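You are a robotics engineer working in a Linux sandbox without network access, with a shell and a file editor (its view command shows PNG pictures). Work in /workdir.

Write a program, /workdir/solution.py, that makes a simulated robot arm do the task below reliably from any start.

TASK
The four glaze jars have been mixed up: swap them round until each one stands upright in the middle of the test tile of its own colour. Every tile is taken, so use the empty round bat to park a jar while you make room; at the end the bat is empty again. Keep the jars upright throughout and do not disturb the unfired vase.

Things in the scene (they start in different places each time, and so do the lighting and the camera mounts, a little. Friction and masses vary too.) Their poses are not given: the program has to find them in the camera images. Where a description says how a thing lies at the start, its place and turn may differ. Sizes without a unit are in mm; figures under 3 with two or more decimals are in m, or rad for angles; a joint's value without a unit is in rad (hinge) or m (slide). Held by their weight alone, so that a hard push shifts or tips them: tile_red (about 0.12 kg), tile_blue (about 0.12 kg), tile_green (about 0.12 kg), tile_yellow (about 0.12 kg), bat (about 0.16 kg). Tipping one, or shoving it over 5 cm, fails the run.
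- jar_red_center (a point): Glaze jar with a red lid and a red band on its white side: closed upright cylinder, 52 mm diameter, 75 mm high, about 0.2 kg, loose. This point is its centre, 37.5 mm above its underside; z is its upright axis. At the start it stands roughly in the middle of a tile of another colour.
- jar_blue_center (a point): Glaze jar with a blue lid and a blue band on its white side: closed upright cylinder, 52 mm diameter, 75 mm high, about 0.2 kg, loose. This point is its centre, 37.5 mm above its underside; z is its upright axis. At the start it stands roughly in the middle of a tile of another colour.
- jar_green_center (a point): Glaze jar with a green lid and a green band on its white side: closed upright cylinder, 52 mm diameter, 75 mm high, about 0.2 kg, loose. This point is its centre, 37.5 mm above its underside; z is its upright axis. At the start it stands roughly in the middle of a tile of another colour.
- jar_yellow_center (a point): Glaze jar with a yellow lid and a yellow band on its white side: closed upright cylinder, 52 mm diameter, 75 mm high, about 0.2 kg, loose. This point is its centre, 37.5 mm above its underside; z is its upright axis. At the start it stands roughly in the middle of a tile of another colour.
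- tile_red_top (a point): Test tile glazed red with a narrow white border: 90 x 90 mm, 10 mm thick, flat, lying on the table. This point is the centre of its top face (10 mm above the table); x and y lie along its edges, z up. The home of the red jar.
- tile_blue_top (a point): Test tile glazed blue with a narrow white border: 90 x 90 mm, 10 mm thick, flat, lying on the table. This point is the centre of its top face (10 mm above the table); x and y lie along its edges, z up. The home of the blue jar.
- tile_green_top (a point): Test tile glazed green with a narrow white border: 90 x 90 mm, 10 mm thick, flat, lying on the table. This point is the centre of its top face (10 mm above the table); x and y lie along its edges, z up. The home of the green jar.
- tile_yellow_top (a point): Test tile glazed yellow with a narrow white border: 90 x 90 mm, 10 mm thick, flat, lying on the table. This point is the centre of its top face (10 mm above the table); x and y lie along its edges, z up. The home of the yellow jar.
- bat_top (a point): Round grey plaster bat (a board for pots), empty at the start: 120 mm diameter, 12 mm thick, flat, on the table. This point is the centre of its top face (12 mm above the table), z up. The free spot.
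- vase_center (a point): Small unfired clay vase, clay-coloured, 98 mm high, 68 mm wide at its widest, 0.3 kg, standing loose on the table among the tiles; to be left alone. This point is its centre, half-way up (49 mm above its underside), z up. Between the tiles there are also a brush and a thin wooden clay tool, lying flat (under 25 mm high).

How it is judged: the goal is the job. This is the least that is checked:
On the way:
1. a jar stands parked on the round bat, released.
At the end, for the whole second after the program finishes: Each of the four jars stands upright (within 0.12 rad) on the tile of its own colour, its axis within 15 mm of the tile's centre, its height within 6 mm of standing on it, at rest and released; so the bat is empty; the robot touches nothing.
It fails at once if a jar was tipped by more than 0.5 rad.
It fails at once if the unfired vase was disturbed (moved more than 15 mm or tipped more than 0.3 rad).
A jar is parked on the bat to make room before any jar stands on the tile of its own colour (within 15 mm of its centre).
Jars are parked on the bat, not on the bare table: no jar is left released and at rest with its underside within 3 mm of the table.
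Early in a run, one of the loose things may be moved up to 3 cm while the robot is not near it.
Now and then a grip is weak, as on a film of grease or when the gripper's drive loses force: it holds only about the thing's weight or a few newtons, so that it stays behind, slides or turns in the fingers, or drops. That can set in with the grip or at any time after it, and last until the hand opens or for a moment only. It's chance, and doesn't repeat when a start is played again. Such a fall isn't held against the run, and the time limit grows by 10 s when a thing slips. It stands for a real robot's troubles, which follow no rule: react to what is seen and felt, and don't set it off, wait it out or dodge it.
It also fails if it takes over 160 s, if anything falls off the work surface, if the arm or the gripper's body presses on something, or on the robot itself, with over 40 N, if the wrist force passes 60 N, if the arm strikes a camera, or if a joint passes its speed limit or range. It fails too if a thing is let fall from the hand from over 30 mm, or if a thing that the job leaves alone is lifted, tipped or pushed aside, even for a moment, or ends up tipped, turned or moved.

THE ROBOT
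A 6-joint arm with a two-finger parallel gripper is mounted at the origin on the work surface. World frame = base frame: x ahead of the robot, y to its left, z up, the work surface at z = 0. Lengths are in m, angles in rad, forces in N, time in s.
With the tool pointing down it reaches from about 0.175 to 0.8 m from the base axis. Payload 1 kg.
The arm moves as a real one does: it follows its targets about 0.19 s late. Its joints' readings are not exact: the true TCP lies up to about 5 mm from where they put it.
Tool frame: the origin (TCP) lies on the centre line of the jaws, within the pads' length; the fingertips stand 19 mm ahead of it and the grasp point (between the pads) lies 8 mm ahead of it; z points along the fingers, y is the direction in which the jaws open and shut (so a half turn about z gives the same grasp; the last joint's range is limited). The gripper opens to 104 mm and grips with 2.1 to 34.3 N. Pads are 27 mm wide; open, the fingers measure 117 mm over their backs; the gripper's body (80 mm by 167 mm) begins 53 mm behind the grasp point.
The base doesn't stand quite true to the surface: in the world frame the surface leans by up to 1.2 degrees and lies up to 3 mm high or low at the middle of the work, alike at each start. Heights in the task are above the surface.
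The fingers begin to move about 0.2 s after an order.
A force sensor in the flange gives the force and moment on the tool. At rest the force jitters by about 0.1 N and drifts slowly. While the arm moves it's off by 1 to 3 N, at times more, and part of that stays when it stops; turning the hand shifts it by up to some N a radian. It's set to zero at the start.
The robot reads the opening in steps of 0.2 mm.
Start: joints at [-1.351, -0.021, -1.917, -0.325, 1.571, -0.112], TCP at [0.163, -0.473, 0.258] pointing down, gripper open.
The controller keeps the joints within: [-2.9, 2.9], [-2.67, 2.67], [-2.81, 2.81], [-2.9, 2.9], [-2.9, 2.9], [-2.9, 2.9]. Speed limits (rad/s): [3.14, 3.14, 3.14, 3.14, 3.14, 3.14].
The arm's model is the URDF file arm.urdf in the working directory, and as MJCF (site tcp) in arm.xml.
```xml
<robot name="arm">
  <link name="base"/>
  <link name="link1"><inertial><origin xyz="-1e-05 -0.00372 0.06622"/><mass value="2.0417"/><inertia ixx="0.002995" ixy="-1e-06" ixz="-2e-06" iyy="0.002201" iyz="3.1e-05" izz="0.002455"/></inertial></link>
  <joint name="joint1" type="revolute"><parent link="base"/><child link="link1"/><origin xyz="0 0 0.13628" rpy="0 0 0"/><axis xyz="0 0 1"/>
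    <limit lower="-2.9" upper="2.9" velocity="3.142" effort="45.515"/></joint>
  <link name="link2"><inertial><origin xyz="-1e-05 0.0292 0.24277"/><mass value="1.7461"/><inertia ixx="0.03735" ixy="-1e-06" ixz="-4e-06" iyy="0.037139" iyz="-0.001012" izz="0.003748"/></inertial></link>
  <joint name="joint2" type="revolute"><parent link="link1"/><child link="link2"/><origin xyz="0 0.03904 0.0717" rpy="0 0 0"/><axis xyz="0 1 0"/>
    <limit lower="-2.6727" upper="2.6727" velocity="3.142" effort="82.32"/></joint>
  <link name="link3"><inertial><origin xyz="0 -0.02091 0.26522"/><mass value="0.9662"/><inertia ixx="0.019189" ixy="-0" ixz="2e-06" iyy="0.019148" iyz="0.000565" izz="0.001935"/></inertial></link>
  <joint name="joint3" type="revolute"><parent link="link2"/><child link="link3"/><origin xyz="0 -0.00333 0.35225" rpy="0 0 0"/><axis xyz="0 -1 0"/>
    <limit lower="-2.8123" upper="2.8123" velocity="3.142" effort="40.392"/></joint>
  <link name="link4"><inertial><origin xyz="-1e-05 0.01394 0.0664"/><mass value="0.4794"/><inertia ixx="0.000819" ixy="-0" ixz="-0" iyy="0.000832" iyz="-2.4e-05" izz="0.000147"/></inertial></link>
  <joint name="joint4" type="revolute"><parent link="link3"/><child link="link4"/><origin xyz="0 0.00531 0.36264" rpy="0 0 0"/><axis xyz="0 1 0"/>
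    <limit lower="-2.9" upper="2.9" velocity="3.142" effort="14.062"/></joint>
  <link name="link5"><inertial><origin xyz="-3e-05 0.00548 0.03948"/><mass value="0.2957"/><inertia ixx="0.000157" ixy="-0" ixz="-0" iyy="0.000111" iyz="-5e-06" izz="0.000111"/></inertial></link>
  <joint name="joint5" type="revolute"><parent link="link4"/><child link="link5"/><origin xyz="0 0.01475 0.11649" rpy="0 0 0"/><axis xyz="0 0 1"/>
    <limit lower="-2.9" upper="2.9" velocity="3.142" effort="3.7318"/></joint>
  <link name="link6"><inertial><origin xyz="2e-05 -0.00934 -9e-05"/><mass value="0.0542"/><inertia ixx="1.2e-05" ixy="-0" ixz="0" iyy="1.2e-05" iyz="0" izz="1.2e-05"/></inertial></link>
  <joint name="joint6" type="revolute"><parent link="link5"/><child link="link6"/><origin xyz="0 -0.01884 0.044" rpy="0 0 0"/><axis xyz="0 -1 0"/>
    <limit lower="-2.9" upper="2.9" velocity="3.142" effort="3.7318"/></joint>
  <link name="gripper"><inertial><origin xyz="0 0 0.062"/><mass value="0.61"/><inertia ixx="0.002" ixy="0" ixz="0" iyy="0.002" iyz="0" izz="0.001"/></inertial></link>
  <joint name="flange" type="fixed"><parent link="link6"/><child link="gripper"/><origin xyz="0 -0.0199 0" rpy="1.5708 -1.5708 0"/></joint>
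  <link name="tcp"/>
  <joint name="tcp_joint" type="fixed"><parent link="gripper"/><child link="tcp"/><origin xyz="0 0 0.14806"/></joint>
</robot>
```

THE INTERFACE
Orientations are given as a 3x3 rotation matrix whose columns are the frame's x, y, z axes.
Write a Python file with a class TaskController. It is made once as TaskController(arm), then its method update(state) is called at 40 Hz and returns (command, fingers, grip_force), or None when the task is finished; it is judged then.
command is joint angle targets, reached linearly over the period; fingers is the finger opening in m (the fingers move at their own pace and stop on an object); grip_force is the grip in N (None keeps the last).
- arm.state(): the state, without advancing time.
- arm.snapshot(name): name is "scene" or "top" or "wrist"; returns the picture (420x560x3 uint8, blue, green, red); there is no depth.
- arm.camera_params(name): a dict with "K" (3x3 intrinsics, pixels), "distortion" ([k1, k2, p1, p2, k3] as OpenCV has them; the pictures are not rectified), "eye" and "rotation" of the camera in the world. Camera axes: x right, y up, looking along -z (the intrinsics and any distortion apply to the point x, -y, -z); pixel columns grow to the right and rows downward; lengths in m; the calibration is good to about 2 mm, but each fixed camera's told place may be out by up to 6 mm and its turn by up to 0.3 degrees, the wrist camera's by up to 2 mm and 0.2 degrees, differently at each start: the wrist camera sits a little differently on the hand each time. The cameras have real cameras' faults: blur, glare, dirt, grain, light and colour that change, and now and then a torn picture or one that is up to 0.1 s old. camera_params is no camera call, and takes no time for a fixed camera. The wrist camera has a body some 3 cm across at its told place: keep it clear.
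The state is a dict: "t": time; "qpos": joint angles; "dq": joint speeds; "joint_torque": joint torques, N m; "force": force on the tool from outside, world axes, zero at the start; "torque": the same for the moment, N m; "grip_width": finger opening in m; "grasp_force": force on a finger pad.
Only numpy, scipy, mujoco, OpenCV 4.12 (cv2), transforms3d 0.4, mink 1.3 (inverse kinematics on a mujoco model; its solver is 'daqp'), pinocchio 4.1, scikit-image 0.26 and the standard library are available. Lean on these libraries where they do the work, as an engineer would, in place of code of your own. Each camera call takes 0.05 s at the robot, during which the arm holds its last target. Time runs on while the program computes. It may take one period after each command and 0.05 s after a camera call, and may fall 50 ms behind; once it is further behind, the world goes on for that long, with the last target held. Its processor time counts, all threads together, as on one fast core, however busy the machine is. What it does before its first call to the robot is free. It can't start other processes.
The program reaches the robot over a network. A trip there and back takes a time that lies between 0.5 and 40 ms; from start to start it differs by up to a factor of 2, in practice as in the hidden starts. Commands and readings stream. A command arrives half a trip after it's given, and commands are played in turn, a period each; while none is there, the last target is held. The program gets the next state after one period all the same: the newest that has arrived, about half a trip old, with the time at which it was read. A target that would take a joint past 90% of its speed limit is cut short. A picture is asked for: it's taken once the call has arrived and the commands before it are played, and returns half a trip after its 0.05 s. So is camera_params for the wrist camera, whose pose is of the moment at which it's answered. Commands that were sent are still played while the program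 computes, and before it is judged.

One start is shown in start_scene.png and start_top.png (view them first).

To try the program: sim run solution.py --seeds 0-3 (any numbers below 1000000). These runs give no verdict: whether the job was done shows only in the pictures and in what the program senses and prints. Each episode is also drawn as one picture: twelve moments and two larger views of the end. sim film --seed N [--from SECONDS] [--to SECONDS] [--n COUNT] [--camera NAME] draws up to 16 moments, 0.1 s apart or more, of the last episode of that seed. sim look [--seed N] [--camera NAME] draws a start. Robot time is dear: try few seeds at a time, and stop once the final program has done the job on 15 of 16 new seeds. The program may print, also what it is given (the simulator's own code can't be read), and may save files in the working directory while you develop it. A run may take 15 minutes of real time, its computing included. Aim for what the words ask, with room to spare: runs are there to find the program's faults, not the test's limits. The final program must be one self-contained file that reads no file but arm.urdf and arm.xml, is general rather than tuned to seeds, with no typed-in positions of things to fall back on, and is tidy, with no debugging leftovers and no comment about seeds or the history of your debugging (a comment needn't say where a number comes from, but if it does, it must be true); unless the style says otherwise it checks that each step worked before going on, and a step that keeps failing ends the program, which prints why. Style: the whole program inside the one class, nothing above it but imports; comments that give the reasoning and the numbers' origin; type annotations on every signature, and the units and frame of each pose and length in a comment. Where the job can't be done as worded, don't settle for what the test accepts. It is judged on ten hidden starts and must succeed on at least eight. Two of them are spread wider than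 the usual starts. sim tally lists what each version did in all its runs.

View /workdir/start_scene.png

View /workdir/start_top.png

```bash
cd /workdir; ls -la; cat arm.xml; sim --help; nproc
```

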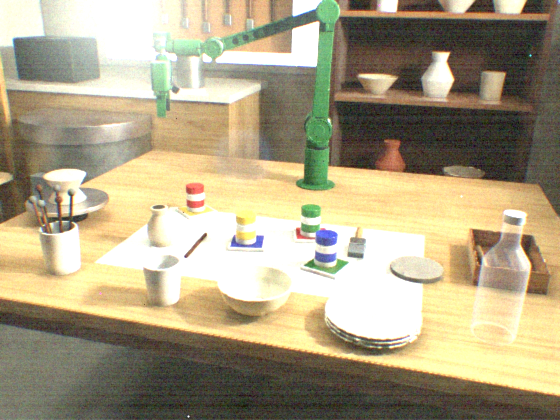

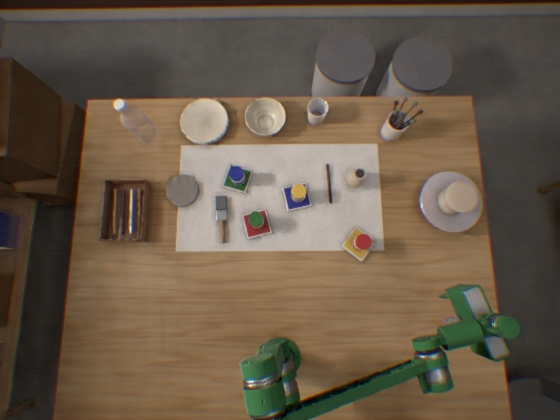

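```text
total 656
drwxr-xr-x  3 agent agent   4096 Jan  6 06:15 .
drwxr-xr-x 23 root  root    4096 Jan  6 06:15 ..
-rw-r--r--  1 agent agent   3043 Jan  1  1970 arm.urdf
-rw-r--r--  1 agent agent   2084 Jan  1  1970 arm.xml
drwxr-xr-x  2 agent agent   4096 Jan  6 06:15 pics
-rw-r--r--  1 agent agent 387897 Jan  1  1970 start_scene.png
-rw-r--r--  1 agent agent 259594 Jan  1  1970 start_top.png
<mujoco model="arm">
  <compiler angle="radian" eulerseq="XYZ"/>
  <worldbody>
    <body name="link1" pos="0 0 0.13628" euler="0 0 0">
      <joint name="joint1" axis="0 0 1" range="-2.9 2.9" armature="0.184"/>
      <inertial pos="-1e-05 -0.00372 0.06622" mass="2.0417" fullinertia="0.002995 0.002201 0.002455 -1e-06 -2e-06 3.1e-05"/>
      <body name="link2" pos="0 0.03904 0.0717" euler="0 0 0">
        <joint name="joint2" axis="0 1 0" range="-2.6727 2.6727" armature="0.3"/>
        <inertial pos="-1e-05 0.0292 0.24277" mass="1.7461" fullinertia="0.03735 0.037139 0.003748 -1e-06 -4e-06 -0.001012"/>
        <body name="link3" pos="0 -0.00333 0.35225" euler="0 0 0">
          <joint name="joint3" axis="0 -1 0" range="-2.8123 2.8123" armature="0.105"/>
          <inertial pos="0 -0.02091 0.26522" mass="0.9662" fullinertia="0.019189 0.019148 0.001935 -0 2e-06 0.000565"/>
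          <body name="link4" pos="0 0.00531 0.36264" euler="0 0 0">
            <joint name="joint4" axis="0 1 0" range="-2.9 2.9" armature="0.0207"/>
            <inertial pos="-1e-05 0.01394 0.0664" mass="0.4794" fullinertia="0.000819 0.000832 0.000147 -0 -0 -2.4e-05"/>
            <body name="link5" pos="0 0.01475 0.11649" euler="0 0 0">
              <joint name="joint5" axis="0 0 1" range="-2.9 2.9" armature="0.00583"/>
              <inertial pos="-3e-05 0.00548 0.03948" mass="0.2957" fullinertia="0.000157 0.000111 0.000111 -0 -0 -5e-06"/>
              <body name="link6" pos="0 -0.01884 0.044" euler="0 0 0">
                <joint name="joint6" axis="0 -1 0" range="-2.9 2.9" armature="0.00248"/>
                <inertial pos="2e-05 -0.00934 -9e-05" mass="0.0542" fullinertia="1.2e-05 1.2e-05 1.2e-05 -0 0 0"/>
                <body name="gripper" pos="0 -0.0199 0" euler="1.5708 -1.5708 0">
                  <inertial pos="0 0 0.062" mass="0.61" diaginertia="0.002 0.002 0.001"/>
                  <site name="tcp" pos="0 0 0.14806"/>
                </body>
              </body>
            </body>
          </body>
        </body>
      </body>
    </body>
  </worldbody>
</mujoco>usage: sim [-h] {run,look,film,tally} ...

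positional arguments:
  {run,look,film,tally}

options:
  -h, --help            show this help message and exit
4
```

```bash
cd /workdir; for c in run look film tally; do sim $c --help; done; cat arm.urdf | tail -8; for s in 1 2 3; do sim look --seed $s --camera top; done; sim look --seed 1 --camera wrist; ls pics
```

```text
usage: sim run [-h] [--seeds SEEDS] [--film] program

positional arguments:
  program

options:
  -h, --help     show this help message and exit
  --seeds SEEDS
  --film
usage: sim look [-h] [--seed SEED] [--camera CAMERA]

options:
  -h, --help       show this help message and exit
  --seed SEED
  --camera CAMERA
usage: sim film [-h] [--seed SEED] [--from START] [--to STOP] [--n N]
                [--camera CAMERA]

options:
  -h, --help       show this help message and exit
  --seed SEED
  --from START
  --to STOP
  --n N
  --camera CAMERA
usage: sim tally [-h] [program]

positional arguments:
  program

options:
  -h, --help  show this help message and exit
  <link name="link6"><inertial><origin xyz="2e-05 -0.00934 -9e-05"/><mass value="0.0542"/><inertia ixx="1.2e-05" ixy="-0" ixz="0" iyy="1.2e-05" iyz="0" izz="1.2e-05"/></inertial></link>
  <joint name="joint6" type="revolute"><parent link="link5"/><child link="link6"/><origin xyz="0 -0.01884 0.044" rpy="0 0 0"/><axis xyz="0 -1 0"/>
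    <limit lower="-2.9" upper="2.9" velocity="3.142" effort="3.7318"/></joint>
  <link name="gripper"><inertial><origin xyz="0 0 0.062"/><mass value="0.61"/><inertia ixx="0.002" ixy="0" ixz="0" iyy="0.002" iyz="0" izz="0.001"/></inertial></link>
  <joint name="flange" type="fixed"><parent link="link6"/><child link="gripper"/><origin xyz="0 -0.0199 0" rpy="1.5708 -1.5708 0"/></joint>
  <link name="tcp"/>
  <joint name="tcp_joint" type="fixed"><parent link="gripper"/><child link="tcp"/><origin xyz="0 0 0.14806"/></joint>
</robot>picture: /workdir/pics/look_1.png
picture: /workdir/pics/look_2.png
picture: /workdir/pics/look_3.png
picture: /workdir/pics/look_4.png
look_1.png
look_2.png
look_3.png
look_4.png
```

View /workdir/pics/look_1.png

View /workdir/pics/look_2.png

View /workdir/pics/look_3.png

View /workdir/pics/look_4.png

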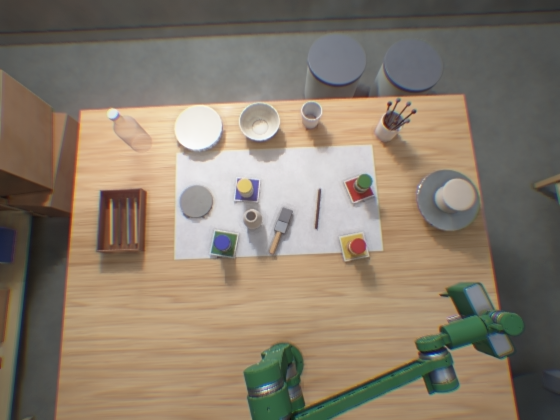

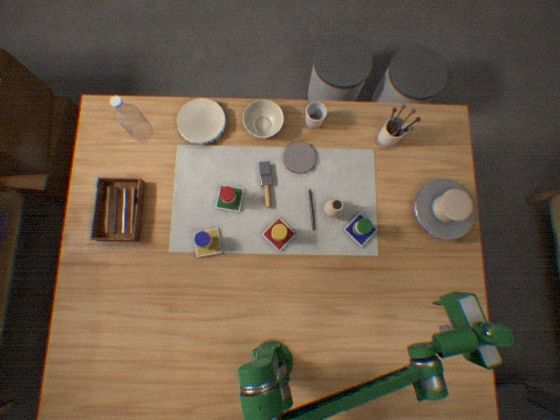

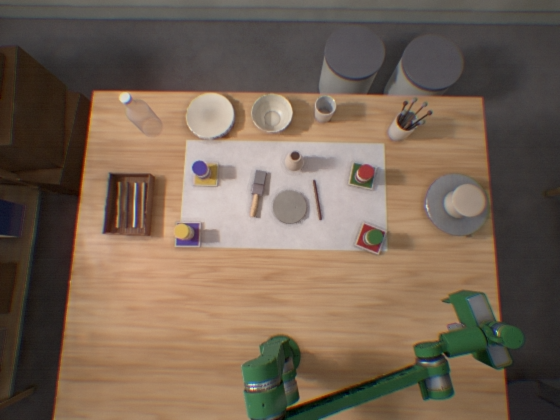

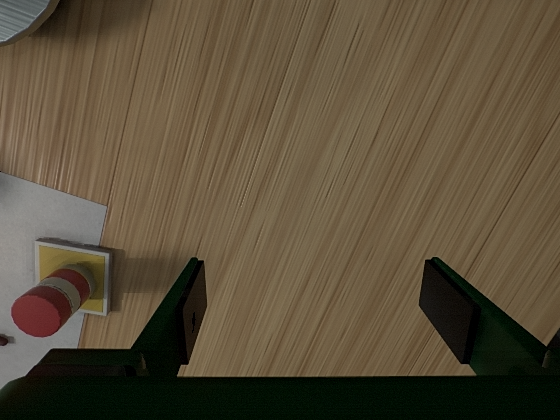

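```bash
cd /workdir; mkdir -p dev data; cat > dev/probe.py <<'E'
import numpy as np, mujoco, mink, pickle, time
from scipy.spatial.transform import Rotation as Ro
class TaskController:
    def __init__(s, arm):
        s.m=mujoco.MjModel.from_xml_path('arm.xml'); s.c=mink.Configuration(s.m)
        s.task=mink.FrameTask('tcp','site',1.0,0.3)
        s.arm=arm; s.log=[]; s.g=s.run(); s.tr=[]
    def fk(s,q):
        s.c.update(q); return s.c.get_transform_frame_to_world('tcp','site').as_matrix()
    def ik(s,p,yaw,q):
        T=np.eye(4); T[:3,:3]=Ro.from_euler('z',yaw).as_matrix()@np.diag([1,-1,-1.]); T[:3,3]=p
        s.c.update(q); s.task.set_target(mink.SE3.from_matrix(T))
        for i in range(40):
            v=mink.solve_ik(s.c,[s.task],1.0,'daqp',1e-4); s.c.integrate_inplace(v*min(1,0.3/max(1e-9,abs(v).max())),1.0)
        return s.c.q.copy()
    def snap(s,n):
        st=s.arm.state(); im=s.arm.snapshot(n); cp=s.arm.camera_params(n)
        s.log.append(dict(name=n,im=im,cp=cp,st=st,T=s.fk(np.array(st['qpos']))))
    def run(s):
        q=np.array(s.st['qpos']); T=s.fk(q); print(T, s.st)
        for n in ('top','top','top','scene','scene','wrist'): s.snap(n)
        for l in s.log[2:]: print(l['name'],l['cp'])
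        cp=s.log[-1]['cp']; print(T[:3,:3].T@(cp['eye']-T[:3,3]), T[:3,:3].T@cp['rotation'])
        y0=np.arctan2(T[1,0],T[0,0]); print('yaw',y0)
        y=y0+1.351
        for p in ([.42,-.2,.26],[.42,0,.26],[.42,.2,.26]):
            q1=s.ik(p,y,q); print(q1)
            for u in np.linspace(0,1,55):
                yield q+(q1-q)*u**3*(10-15*u+6*u*u),0.104,20
            q=q1
            for i in range(20): yield q,0.104,20
            s.snap('wrist'); s.snap('top')
        pickle.dump((s.log,s.tr),open('data/p_%d.pkl'%(time.time()*10%1e7),'wb'))
    def update(s,st):
        s.st=st; r=next(s.g,None); s.tr.append((st,r)); return r
E
sim run dev/probe.py --seeds 0-1; ls data
```

```text
seed 0: ran (7.79 s)
  peaks (forces smoothed over 0.04 s; joint_speed as a share of its limit): {'wrist_N': 1.22, 'joint_speed': 0.34}
  printed:
    [[ 3.25754463e-01 -9.45454393e-01  1.41305149e-04  1.62936496e-01]
     [-9.45433807e-01 -3.25746376e-01  6.64943023e-03 -4.71817945e-01]
     [-6.24070338e-03 -2.29967624e-03 -9.99977882e-01  2.56003233e-01]
     [ 0.00000000e+00  0.00000000e+00  0.00000000e+00  1.00000000e+00]] {'t': 0.0, 'qpos': array([-1.35084063, -0.0191761 , -1.91653123, -0.32010077,  1.57238139,
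           -0.11186224]), 'dq': array([ 3.67434762e-04, -4.41757288e-04, -6.59423816e-04, -2.90423245e-04,
           -9.93894053e-04, -4.28632294e-05]), 'joint_torque': array([ 1.58270065e-02, -8.39529333e+00,  1.01868554e+01, -1.87264614e+00,
           -4.93091869e-03,  6.03068636e-03]), 'force': array([0., 0., 0.]), 'torque': array([-3.62051174e-05, -5.09417568e-04,  3.08151985e-04]), 'grasp_force': 0.0, 'grip_width': 0.103785}
    top {'K': array([[342.4925 ,   0.     , 279.115  ],
           [  0.     , 342.09875, 208.65125],
           [  0.     ,   0.     ,   1.     ]]), 'distortion': array([-0.05472,  0.0615 ,  0.0004 ,  0.00075, -0.02051]), 'eye': array([ 0.29304761, -0.01841766,  1.18946002]), 'rotation': array([[-0.00729252,  0.9820812 , -0.18831712],
           [-0.99996604, -0.00788499, -0.00239719],
           [-0.00383912,  0.18829324,  0.98210535]])}
    scene {'K': array([[534.53166667,   0.        , 277.62166667],
           [  0.        , 534.38      , 211.76333333],
           [  0.        ,   0.        ,   1.        ]]), 'distortion': array([0., 0., 0., 0., 0.]), 'eye': array([1.73369939, 0.34048215, 0.56839187]), 'rotation': array([[-0.26944409, -0.34932142,  0.89742656],
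           [ 0.96291293, -0.1113628 ,  0.24575804],
           [ 0.01409139,  0.93036169,  0.36637216]])}
    scene {'K': array([[534.53166667,   0.        , 277.62166667],
           [  0.        , 534.38      , 211.76333333],
           [  0.        ,   0.        ,   1.        ]]), 'distortion': array([0., 0., 0., 0., 0.]), 'eye': array([1.73369939, 0.34048215, 0.56839187]), 'rotation': array([[-0.26944409, -0.34932142,  0.89742656],
           [ 0.96291293, -0.1113628 ,  0.24575804],
           [ 0.01409139,  0.93036169,  0.36637216]])}
    wrist {'K': array([[343.84   ,   0.     , 272.96375],
           [  0.     , 342.88625, 211.69625],
           [  0.     ,   0.     ,   1.     ]]), 'distortion': array([-0.05149,  0.05464, -0.00058,  0.00043, -0.01781]), 'eye': array([ 0.20844102, -0.54233455,  0.382918  ]), 'rotation': array([[-0.94577754,  0.30945056,  0.09871776],
           [-0.32481179, -0.89965799, -0.29174098],
           [-0.00146719, -0.30798676,  0.95138951]])}
    [ 0.08070004 -0.02034379 -0.12737443] [[-9.94054838e-04  9.53294038e-01  3.02042197e-01]
     [ 9.99999165e-01  1.19720546e-03 -4.87464412e-04]
     [-8.26303486e-04  3.02041460e-01 -9.53294432e-01]]
    yaw -1.2389800092807008
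    [-0.56459501 -0.12522917 -2.00615713 -0.31013394  1.57079346 -0.67661867]
    [-0.13317873 -0.26565156 -2.11890539 -0.2824584   1.57079276 -0.24520239]
    [ 0.32424347 -0.12522928 -2.0061558  -0.31012942  1.57079274  0.21221981]
seed 1: ran (7.9 s, 0.07 s of it while the program computed)
  peaks (forces smoothed over 0.04 s; joint_speed as a share of its limit): {'wrist_N': 1.22, 'joint_speed': 0.34}
  printed:
    [[ 3.25733499e-01 -9.45461616e-01  1.41062381e-04  1.62942974e-01]
     [-9.45440916e-01 -3.25725373e-01  6.66754667e-03 -4.71813058e-01]
     [-6.25796185e-03 -2.30520945e-03 -9.99977762e-01  2.55989810e-01]
     [ 0.00000000e+00  0.00000000e+00  0.00000000e+00  1.00000000e+00]] {'t': 0.0, 'qpos': array([-1.35082716, -0.01916376, -1.91655001, -0.32011417,  1.5723852 ,
           -0.11182663]), 'dq': array([-0.00044169,  0.00012862, -0.00048685,  0.00014785,  0.00125766,
            0.00097807]), 'joint_torque': array([ 0.01909148, -8.41503358, 10.19430605, -1.87041053,  0.01170411,
            0.01402775]), 'force': array([0., 0., 0.]), 'torque': array([0.00590444, 0.00393607, 0.00222486]), 'grasp_force': 0.0, 'grip_width': 0.103785}
    top {'K': array([[342.4925 ,   0.     , 279.115  ],
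           [  0.     , 342.09875, 208.65125],
           [  0.     ,   0.     ,   1.     ]]), 'distortion': array([-0.05472,  0.0615 ,  0.0004 ,  0.00075, -0.02051]), 'eye': array([ 0.27560725, -0.00796243,  1.21063216]), 'rotation': array([[-0.04185655,  0.97963369, -0.19638192],
           [-0.99901577, -0.0439237 , -0.00618074],
           [-0.01468068,  0.19592993,  0.980508  ]])}
    scene {'K': array([[534.53166667,   0.        , 277.62166667],
           [  0.        , 534.38      , 211.76333333],
           [  0.        ,   0.        ,   1.        ]]), 'distortion': array([0., 0., 0., 0., 0.]), 'eye': array([1.7363733 , 0.31928193, 0.52989043]), 'rotation': array([[-0.24833554, -0.33501969,  0.90889563],
           [ 0.96856071, -0.10023205,  0.22769209],
           [ 0.01481914,  0.93686463,  0.34937809]])}
    scene {'K': array([[534.53166667,   0.        , 277.62166667],
           [  0.        , 534.38      , 211.76333333],
           [  0.        ,   0.        ,   1.        ]]), 'distortion': array([0., 0., 0., 0., 0.]), 'eye': array([1.7363733 , 0.31928193, 0.52989043]), 'rotation': array([[-0.24833554, -0.33501969,  0.90889563],
           [ 0.96856071, -0.10023205,  0.22769209],
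           [ 0.01481914,  0.93686463,  0.34937809]])}
    wrist {'K': array([[343.84   ,   0.     , 272.96375],
           [  0.     , 342.88625, 211.69625],
           [  0.     ,   0.     ,   1.     ]]), 'distortion': array([-0.05149,  0.05464, -0.00058,  0.00043, -0.01781]), 'eye': array([ 0.20844218, -0.54233434,  0.38291731]), 'rotation': array([[-0.94577787,  0.30944954,  0.0987178 ],
           [-0.32481083, -0.89965839, -0.29174084],
           [-0.00146677, -0.30798664,  0.95138955]])}
    [ 0.08070001 -0.02033977 -0.12738846] [[-9.72909855e-04  9.53299300e-01  3.02025659e-01]
     [ 9.99999180e-01  1.17887115e-03 -4.99652859e-04]
     [-8.32368058e-04  3.02024926e-01 -9.53299665e-01]]
    yaw -1.2390021452064912
    [-0.56459501 -0.12522917 -2.00615713 -0.31013394  1.57079346 -0.67659654]
    [-0.13317873 -0.26565156 -2.11890539 -0.2824584   1.57079276 -0.24518025]
    [ 0.32424347 -0.12522928 -2.0061558  -0.31012942  1.57079274  0.21224194]
seed 0 drawn, picture: /workdir/pics/film_2_0.png
seed 1 drawn, picture: /workdir/pics/film_2_1.png
2 run
p_2162282.pkl
p_2162299.pkl
```

```bash
cd /workdir; cat > dev/show.py <<'E'
import pickle,glob,cv2,numpy as np
rows=[]
for f in sorted(glob.glob('data/p_*.pkl')):
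    log,tr=pickle.load(open(f,'rb'))
    w=[l for l in log if l['name']=='wrist'][1:]
    rows.append(np.hstack([l['im'] for l in w]))
    for l in w:
        T=l['T'];cp=l['cp'];print(T[:3,3],T[:3,2],T[:3,:3].T@(cp['eye']-T[:3,3]))
    t=[l for l in log if l['name']=='top']
    rows.append(np.hstack([cv2.resize(l['im'][100:310,140:420],None,fx=2,fy=2,interpolation=cv2.INTER_CUBIC) for l in (t[0],t[1],t[4])]))
    for st,r in tr[:90:5]: print(round(st['t'],3),np.round(r[0]-st['qpos'],4),st['force'].round(2))
cv2.imwrite('pics/a.png',np.vstack(rows))
E
python3 dev/show.py
```

View /workdir/pics/a.png

```text
[ 0.41993361 -0.20013282  0.2599715 ] [-2.63876246e-04  4.82349868e-04 -9.99999849e-01] [ 0.08066733 -0.02037488 -0.12733359]
[ 4.20032115e-01 -1.21043826e-04  2.60002574e-01] [ 4.82846359e-05  9.51166313e-05 -9.99999994e-01] [ 0.08068421 -0.02036304 -0.12735367]
[0.42001774 0.199851   0.25998141] [-6.91240602e-05  2.85137740e-05 -9.99999997e-01] [ 0.08070474 -0.020372   -0.12736178]
0.0 [0. 0. 0. 0. 0. 0.] [0. 0. 0.]
0.55 [ 0.0054 -0.0007 -0.0006  0.0001 -0.     -0.0039] [-0.09  0.04  0.32]
0.675 [ 0.037  -0.005  -0.0043 -0.0003 -0.0001 -0.0256] [ 0.06  0.23 -0.13]
0.8 [ 0.0921 -0.0138 -0.0121  0.0001  0.0023 -0.0659] [-0.67 -0.39 -0.32]
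0.925 [ 0.1536 -0.0222 -0.0203  0.0011  0.0017 -0.1099] [-1.08  0.47 -1.02]
1.05 [ 0.2059 -0.0293 -0.0263  0.0017  0.0014 -0.1476] [-0.75 -0.04  0.8 ]
1.175 [ 0.235  -0.0333 -0.0298  0.0021  0.001  -0.1689] [-0.6   1.15 -1.6 ]
1.3 [ 0.234  -0.0332 -0.0297  0.0021  0.0003 -0.1686] [1.01 2.09 2.02]
1.425 [ 0.1996 -0.0289 -0.0263  0.0017 -0.0019 -0.1464] [ 4.18  4.07 -0.81]
1.55 [ 0.1444 -0.0215 -0.02    0.001  -0.0034 -0.1037] [1.79 5.24 0.06]
1.675 [ 0.0811 -0.0129 -0.0128  0.0001 -0.0036 -0.0587] [1.05 5.89 0.22]
1.8 [ 0.0298 -0.0059 -0.0069 -0.0006 -0.0035 -0.0219] [1.01 6.21 0.5 ]
1.925 [ 0.0071 -0.0024 -0.0033 -0.0006 -0.0019 -0.0058] [2.09 5.47 0.6 ]
2.05 [ 0.0013 -0.001  -0.0015 -0.0006 -0.0009 -0.0009] [1.66 5.65 0.22]
2.175 [ 0.0005 -0.0004 -0.0007 -0.0006 -0.0004  0.0002] [ 1.27  5.3  -0.35]
2.3 [ 0.0004 -0.0002 -0.0003 -0.0006 -0.0003  0.0003] [ 1.54  5.31 -0.54]
2.583 [ 0.0032 -0.001  -0.0008 -0.0001 -0.0001  0.0033] [ 1.05  5.46 -0.41]
2.708 [ 0.0198 -0.0063 -0.0051  0.0011  0.      0.0198] [ 1.13  5.31 -0.23]
[ 0.41992718 -0.20015575  0.25996701] [-2.92658250e-04  4.46148087e-04 -9.99999858e-01] [ 0.08067299 -0.02038775 -0.12734503]
[ 4.20032731e-01 -1.31707847e-04  2.60003479e-01] [ 4.26619935e-05  5.45920528e-05 -9.99999998e-01] [ 0.08068347 -0.02036614 -0.12735546]
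[0.42001777 0.19984739 0.25996797] [-1.23906007e-04  6.83760454e-05 -9.99999990e-01] [ 0.08069798 -0.02037855 -0.12737835]
0.0 [0. 0. 0. 0. 0. 0.] [0. 0. 0.]
0.533 [ 0.0054 -0.0007 -0.0006  0.0001 -0.     -0.0039] [-0.14  0.06  0.07]
0.658 [ 0.037  -0.005  -0.0042 -0.0003 -0.0001 -0.0256] [-0.02 -0.1   0.12]
0.783 [ 0.0921 -0.0138 -0.0121  0.0001  0.0023 -0.0658] [-2.08  0.65 -0.09]
0.908 [ 0.1536 -0.0222 -0.0203  0.0012  0.0017 -0.1099] [-2.01 -1.04 -1.01]
1.033 [ 0.2059 -0.0293 -0.0263  0.0017  0.0014 -0.1476] [-2.32  0.46  0.71]
1.158 [ 0.235  -0.0333 -0.0298  0.0021  0.001  -0.1689] [-2.84 -0.38  0.07]
1.283 [ 0.234  -0.0331 -0.0298  0.0021  0.0003 -0.1686] [-5.52 -0.57 -0.  ]
1.408 [ 0.1997 -0.029  -0.0263  0.0017 -0.0019 -0.1464] [-5.38 -0.2  -0.93]
1.533 [ 0.1444 -0.0215 -0.0201  0.0009 -0.0034 -0.1037] [-7.36 -1.08 -0.95]
1.658 [ 0.0812 -0.0129 -0.0128  0.0001 -0.0036 -0.0587] [-6.36 -1.87  0.01]
1.783 [ 0.0298 -0.0059 -0.0069 -0.0006 -0.0035 -0.0219] [-8.15 -2.37 -0.03]
1.908 [ 0.0071 -0.0024 -0.0033 -0.0006 -0.0019 -0.0058] [-6.65 -3.63 -0.59]
2.033 [ 0.0014 -0.001  -0.0015 -0.0006 -0.0009 -0.001 ] [-6.81 -2.87 -0.74]
2.158 [ 0.0005 -0.0004 -0.0007 -0.0006 -0.0005  0.0002] [-7.34 -3.07 -1.22]
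2.283 [ 0.0005 -0.0002 -0.0003 -0.0006 -0.0002  0.0003] [-7.54 -3.27 -1.01]
2.558 [ 0.0032 -0.001  -0.0008 -0.0001 -0.      0.0033] [-7.26 -3.29 -0.94]
2.683 [ 0.0198 -0.0063 -0.0051  0.001  -0.      0.0199] [-7.21 -3.6  -1.1 ]
```

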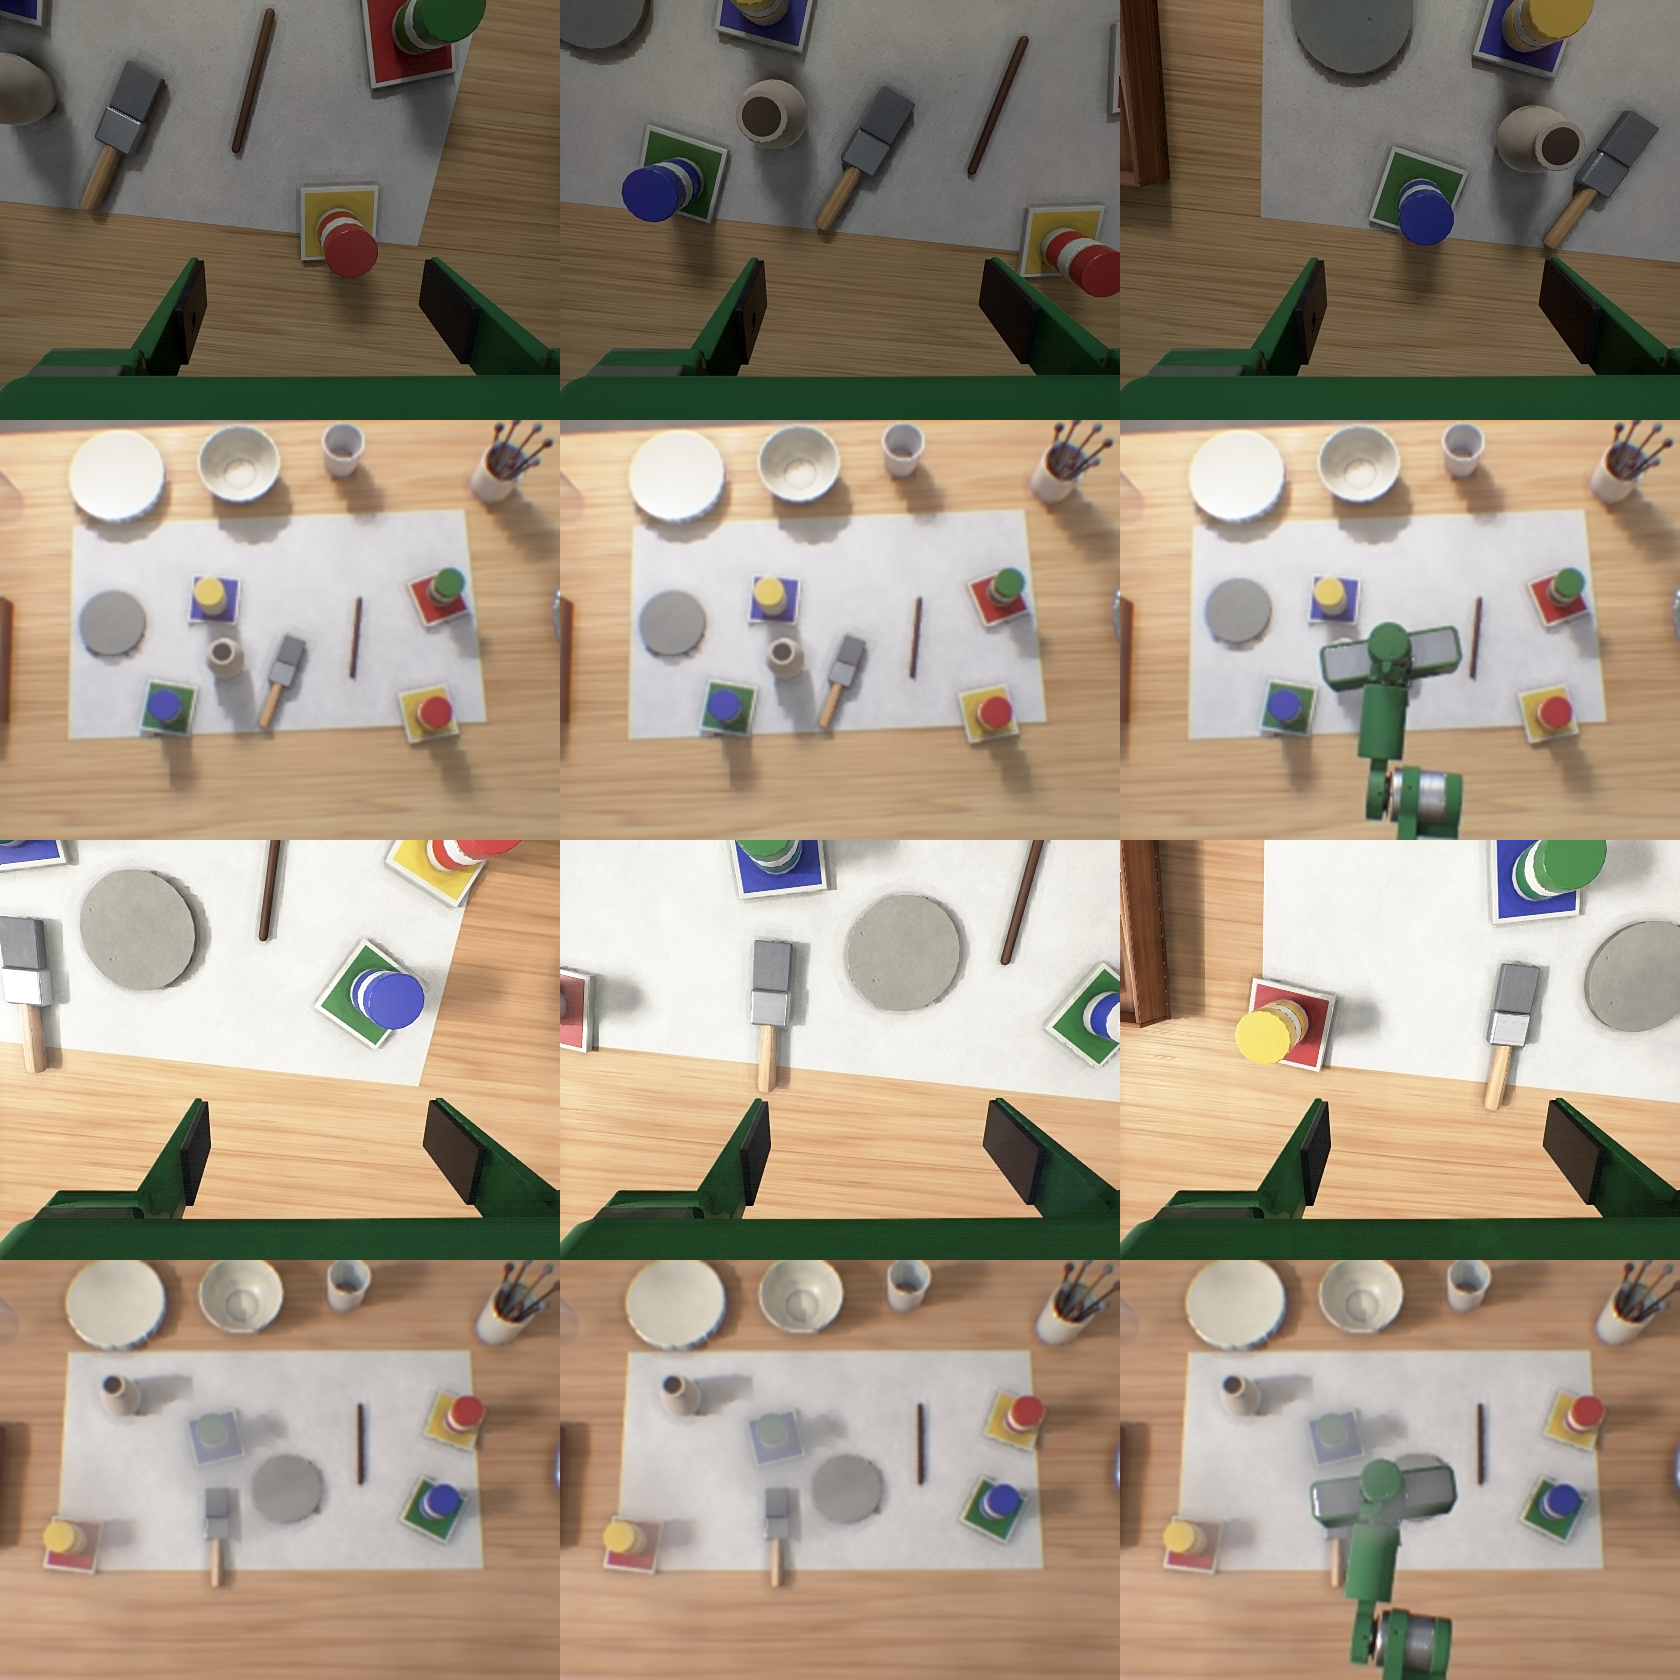

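```bash
cd /workdir; sed -e 's/from_euler(.z.,yaw)/from_euler("ZY",[yaw,-0.3])/' -e 's/(\[.42,-.2,.26\],\[.42,0,.26\],\[.42,.2,.26\])/([.36,-.17,.42],[.38,0,.42],[.36,.17,.42])/' -e 's/y=y0+1.351/y=0/' -e 's#data/p_#data/s_#' -e '/print(/d' -e "s/('top','top','top','scene','scene','wrist')/('top','scene')/" -e "s/; s.snap('top')//" -e 's/range(20)/range(14)/' dev/probe.py > dev/probe2.py
python3 - <<'E'
s=open('/workdir/dev/probe2.py').read()
s=s.replace("    def run(s):\n","    def run(s):\n        q=np.array(s.st['qpos'])\n").replace("            for u in","            q1=s.ik(p,y,q)\n            for u in")
open('/workdir/dev/probe2.py','w').write(s)
E
sim run dev/probe2.py --seeds 2-7 | grep -v drawn
cat > dev/show.py <<'E'
import pickle,glob,cv2,numpy as np
rows=[]
for f in sorted(glob.glob('data/s_*.pkl')):
    log,tr=pickle.load(open(f,'rb'))
    rows.append(np.hstack([l['im'] for l in log if l['name']=='wrist']))
cv2.imwrite('pics/a.png',np.vstack(rows[:3]));cv2.imwrite('pics/b.png',np.vstack(rows[3:]))
E
python3 dev/show.py
```

View /workdir/pics/a.png

View /workdir/pics/b.png

```text
seed 2: ran (6.93 s)
  peaks (forces smoothed over 0.04 s; joint_speed as a share of its limit): {'wrist_N': 1.03, 'joint_speed': 0.31}
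seed 3: ran (6.88 s)
  peaks (forces smoothed over 0.04 s; joint_speed as a share of its limit): {'wrist_N': 1.03, 'joint_speed': 0.31}
seed 4: ran (6.85 s)
  peaks (forces smoothed over 0.04 s; joint_speed as a share of its limit): {'wrist_N': 1.03, 'joint_speed': 0.31}
seed 5: ran (6.87 s)
  peaks (forces smoothed over 0.04 s; joint_speed as a share of its limit): {'wrist_N': 1.03, 'joint_speed': 0.31}
seed 6: ran (6.87 s)
  peaks (forces smoothed over 0.04 s; joint_speed as a share of its limit): {'wrist_N': 1.03, 'joint_speed': 0.31}
seed 7: ran (6.87 s)
  peaks (forces smoothed over 0.04 s; joint_speed as a share of its limit): {'wrist_N': 1.03, 'joint_speed': 0.31}
6 run
```

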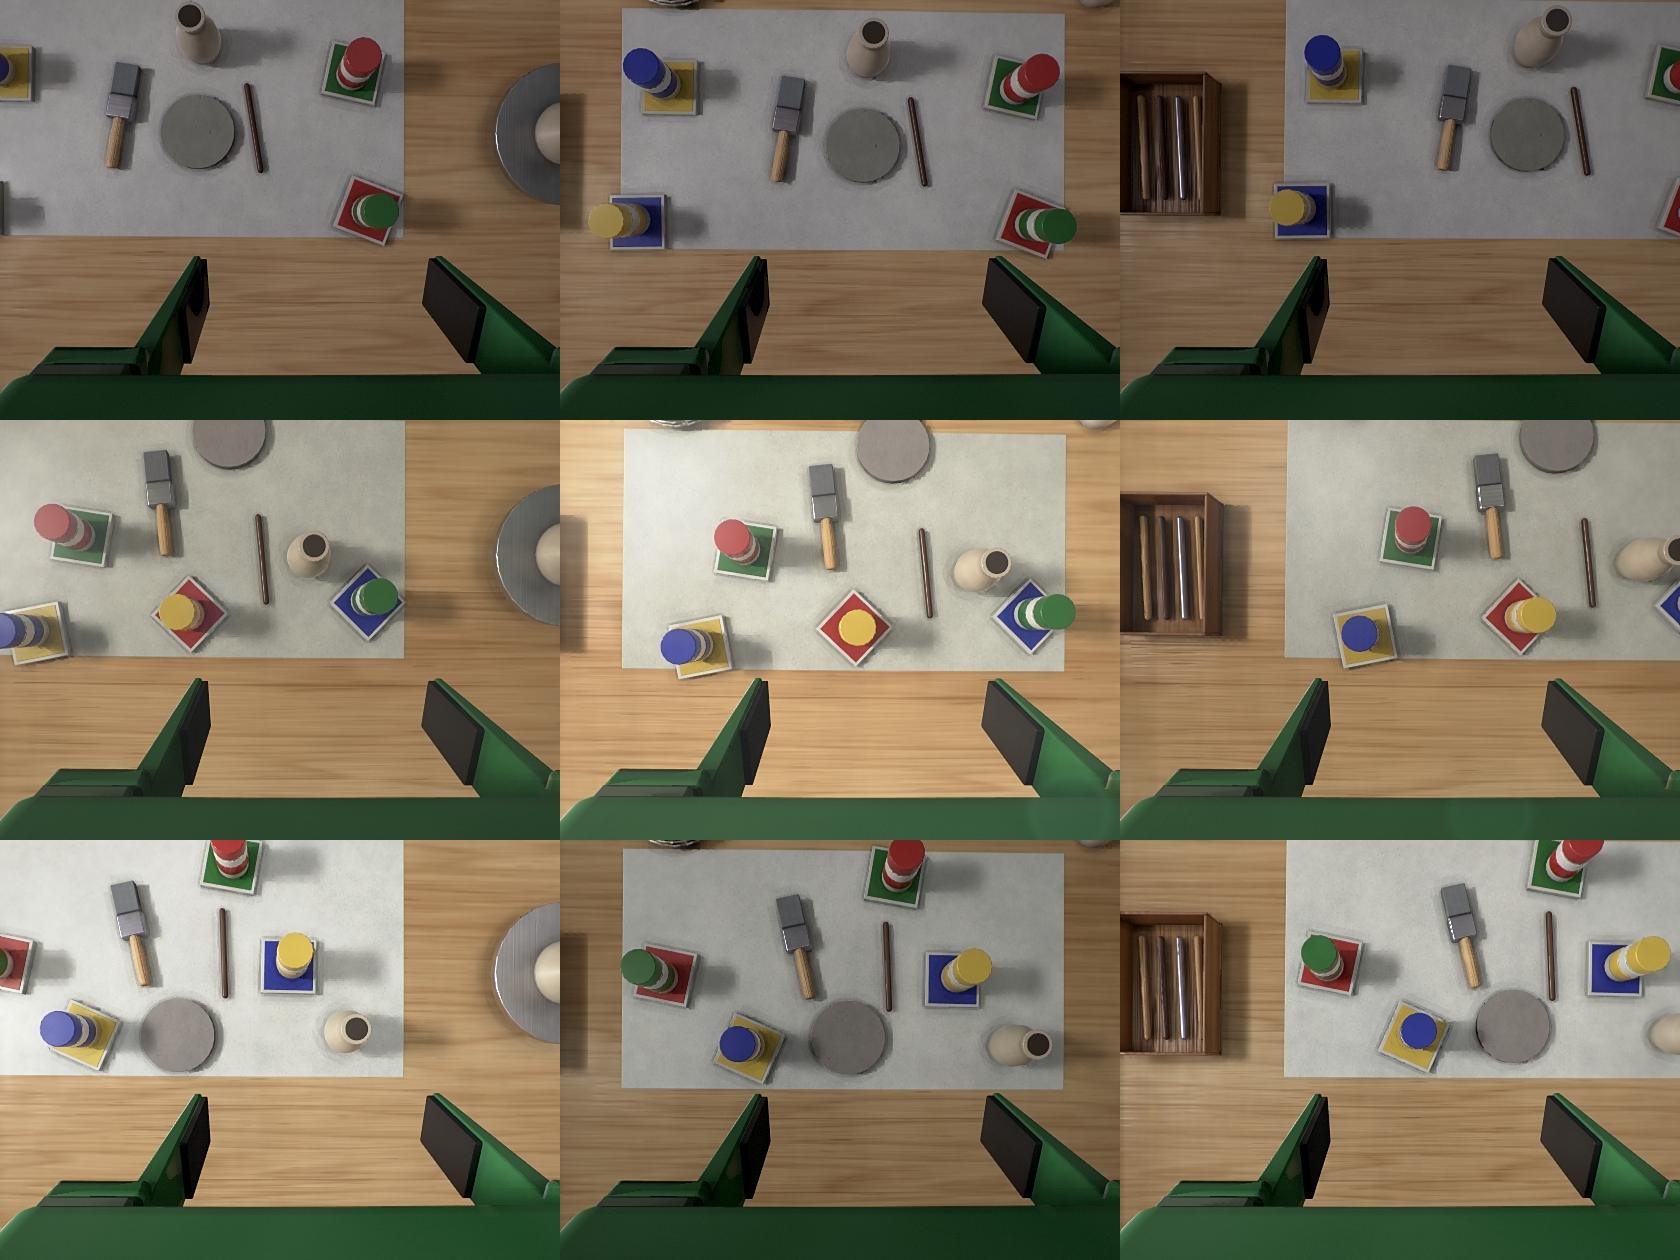

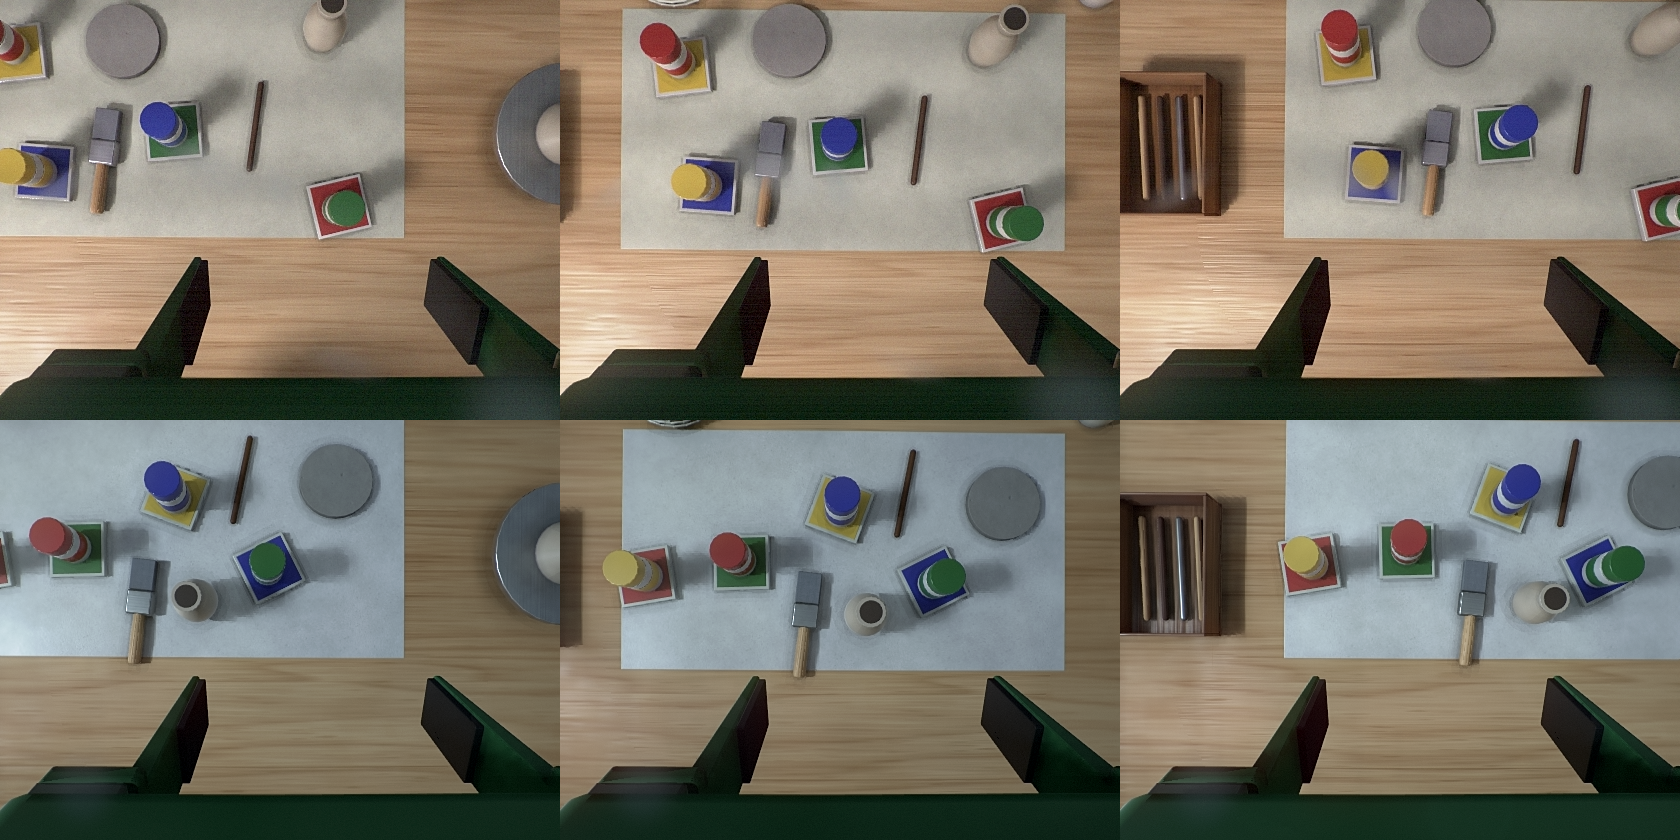

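```bash
cd /workdir; ls data; cat > dev/z.py <<'E'
import pickle,glob,cv2,numpy as np
fs=sorted(glob.glob('data/p_*.pkl'))
L=[[l for l in pickle.load(open(f,'rb'))[0] if l['name']=='wrist'] for f in fs]
def c(im,x,y): return cv2.resize(im[y:y+140,x:x+140],None,fx=4,fy=4,interpolation=cv2.INTER_CUBIC)
a=np.hstack([c(L[0][2]['im'],45,105),c(L[0][1]['im'],275,160),c(L[0][3]['im'],350,75)])
b=np.hstack([c(L[1][3]['im'],100,115),c(L[1][1]['im'],305,85),c(L[1][2]['im'],275,45)])
cv2.imwrite('pics/a.png',np.vstack([cv2.convertScaleAbs(a,alpha=1.7),b]))
E
python3 dev/z.py
```

View /workdir/pics/a.png

```text
p_2162282.pkl
p_2162299.pkl
s_2164322.pkl
s_2164324.pkl
s_2164349.pkl
s_2164458.pkl
s_2164467.pkl
```

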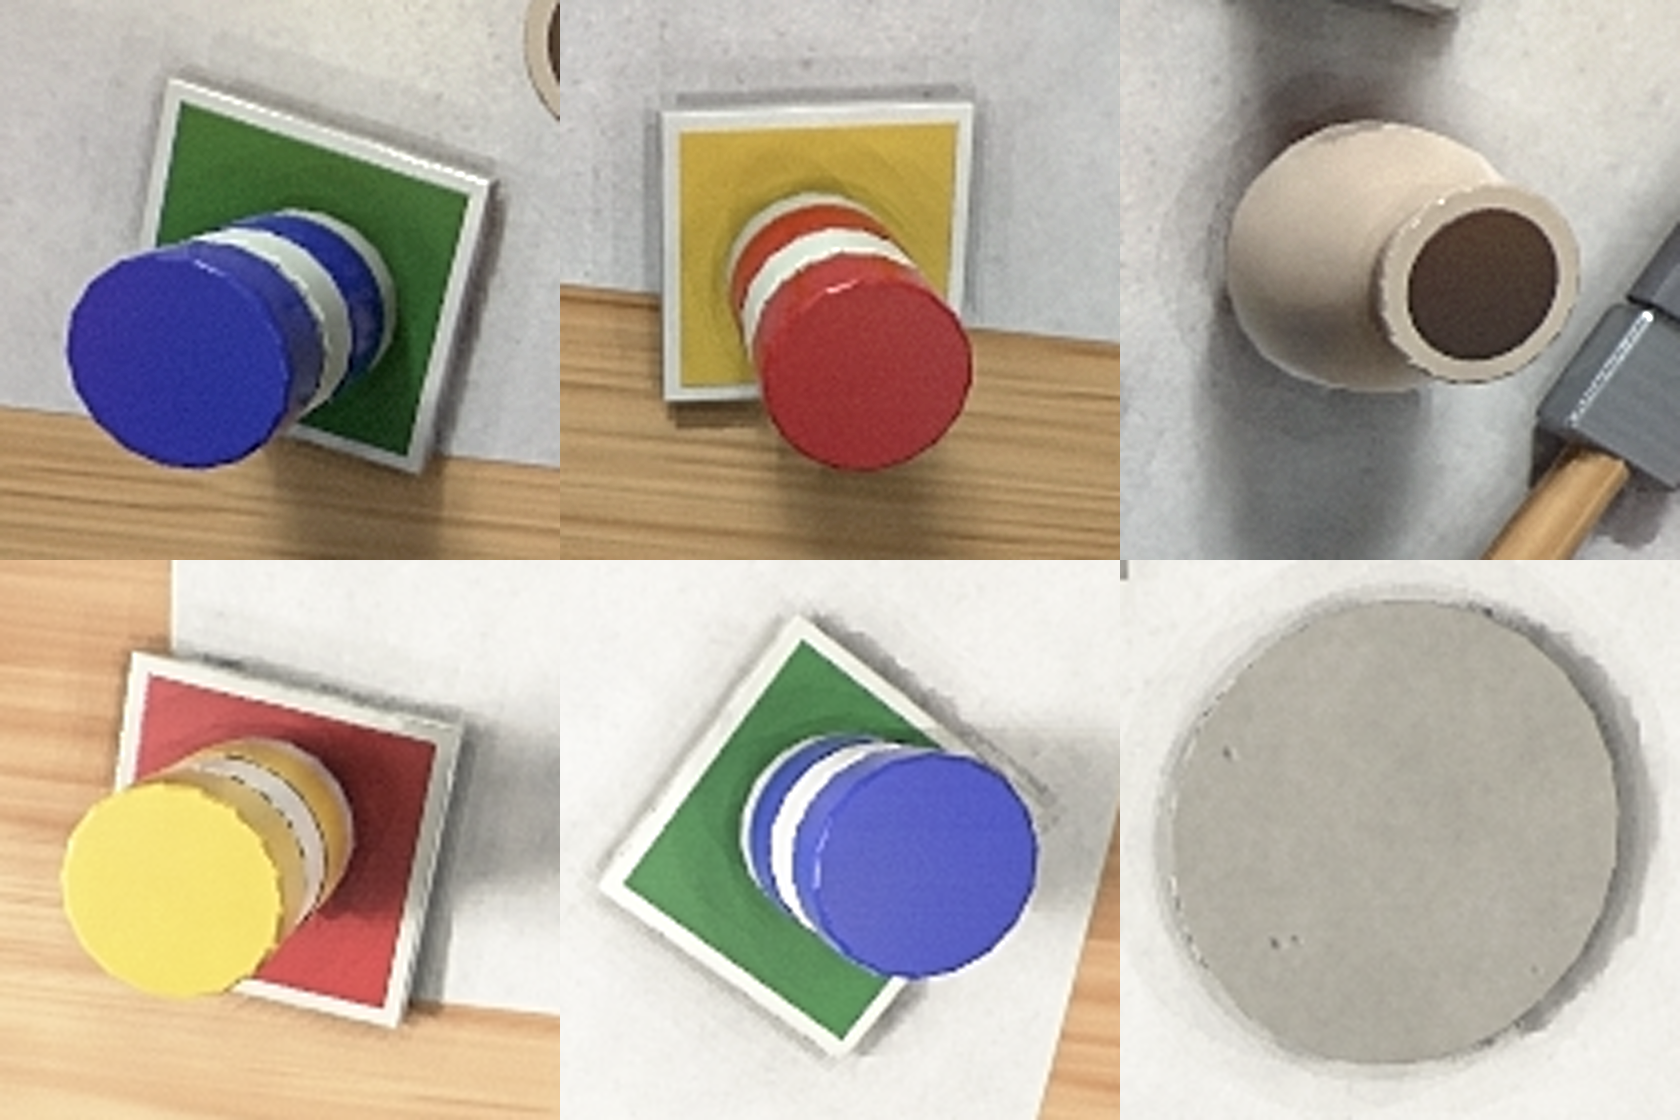

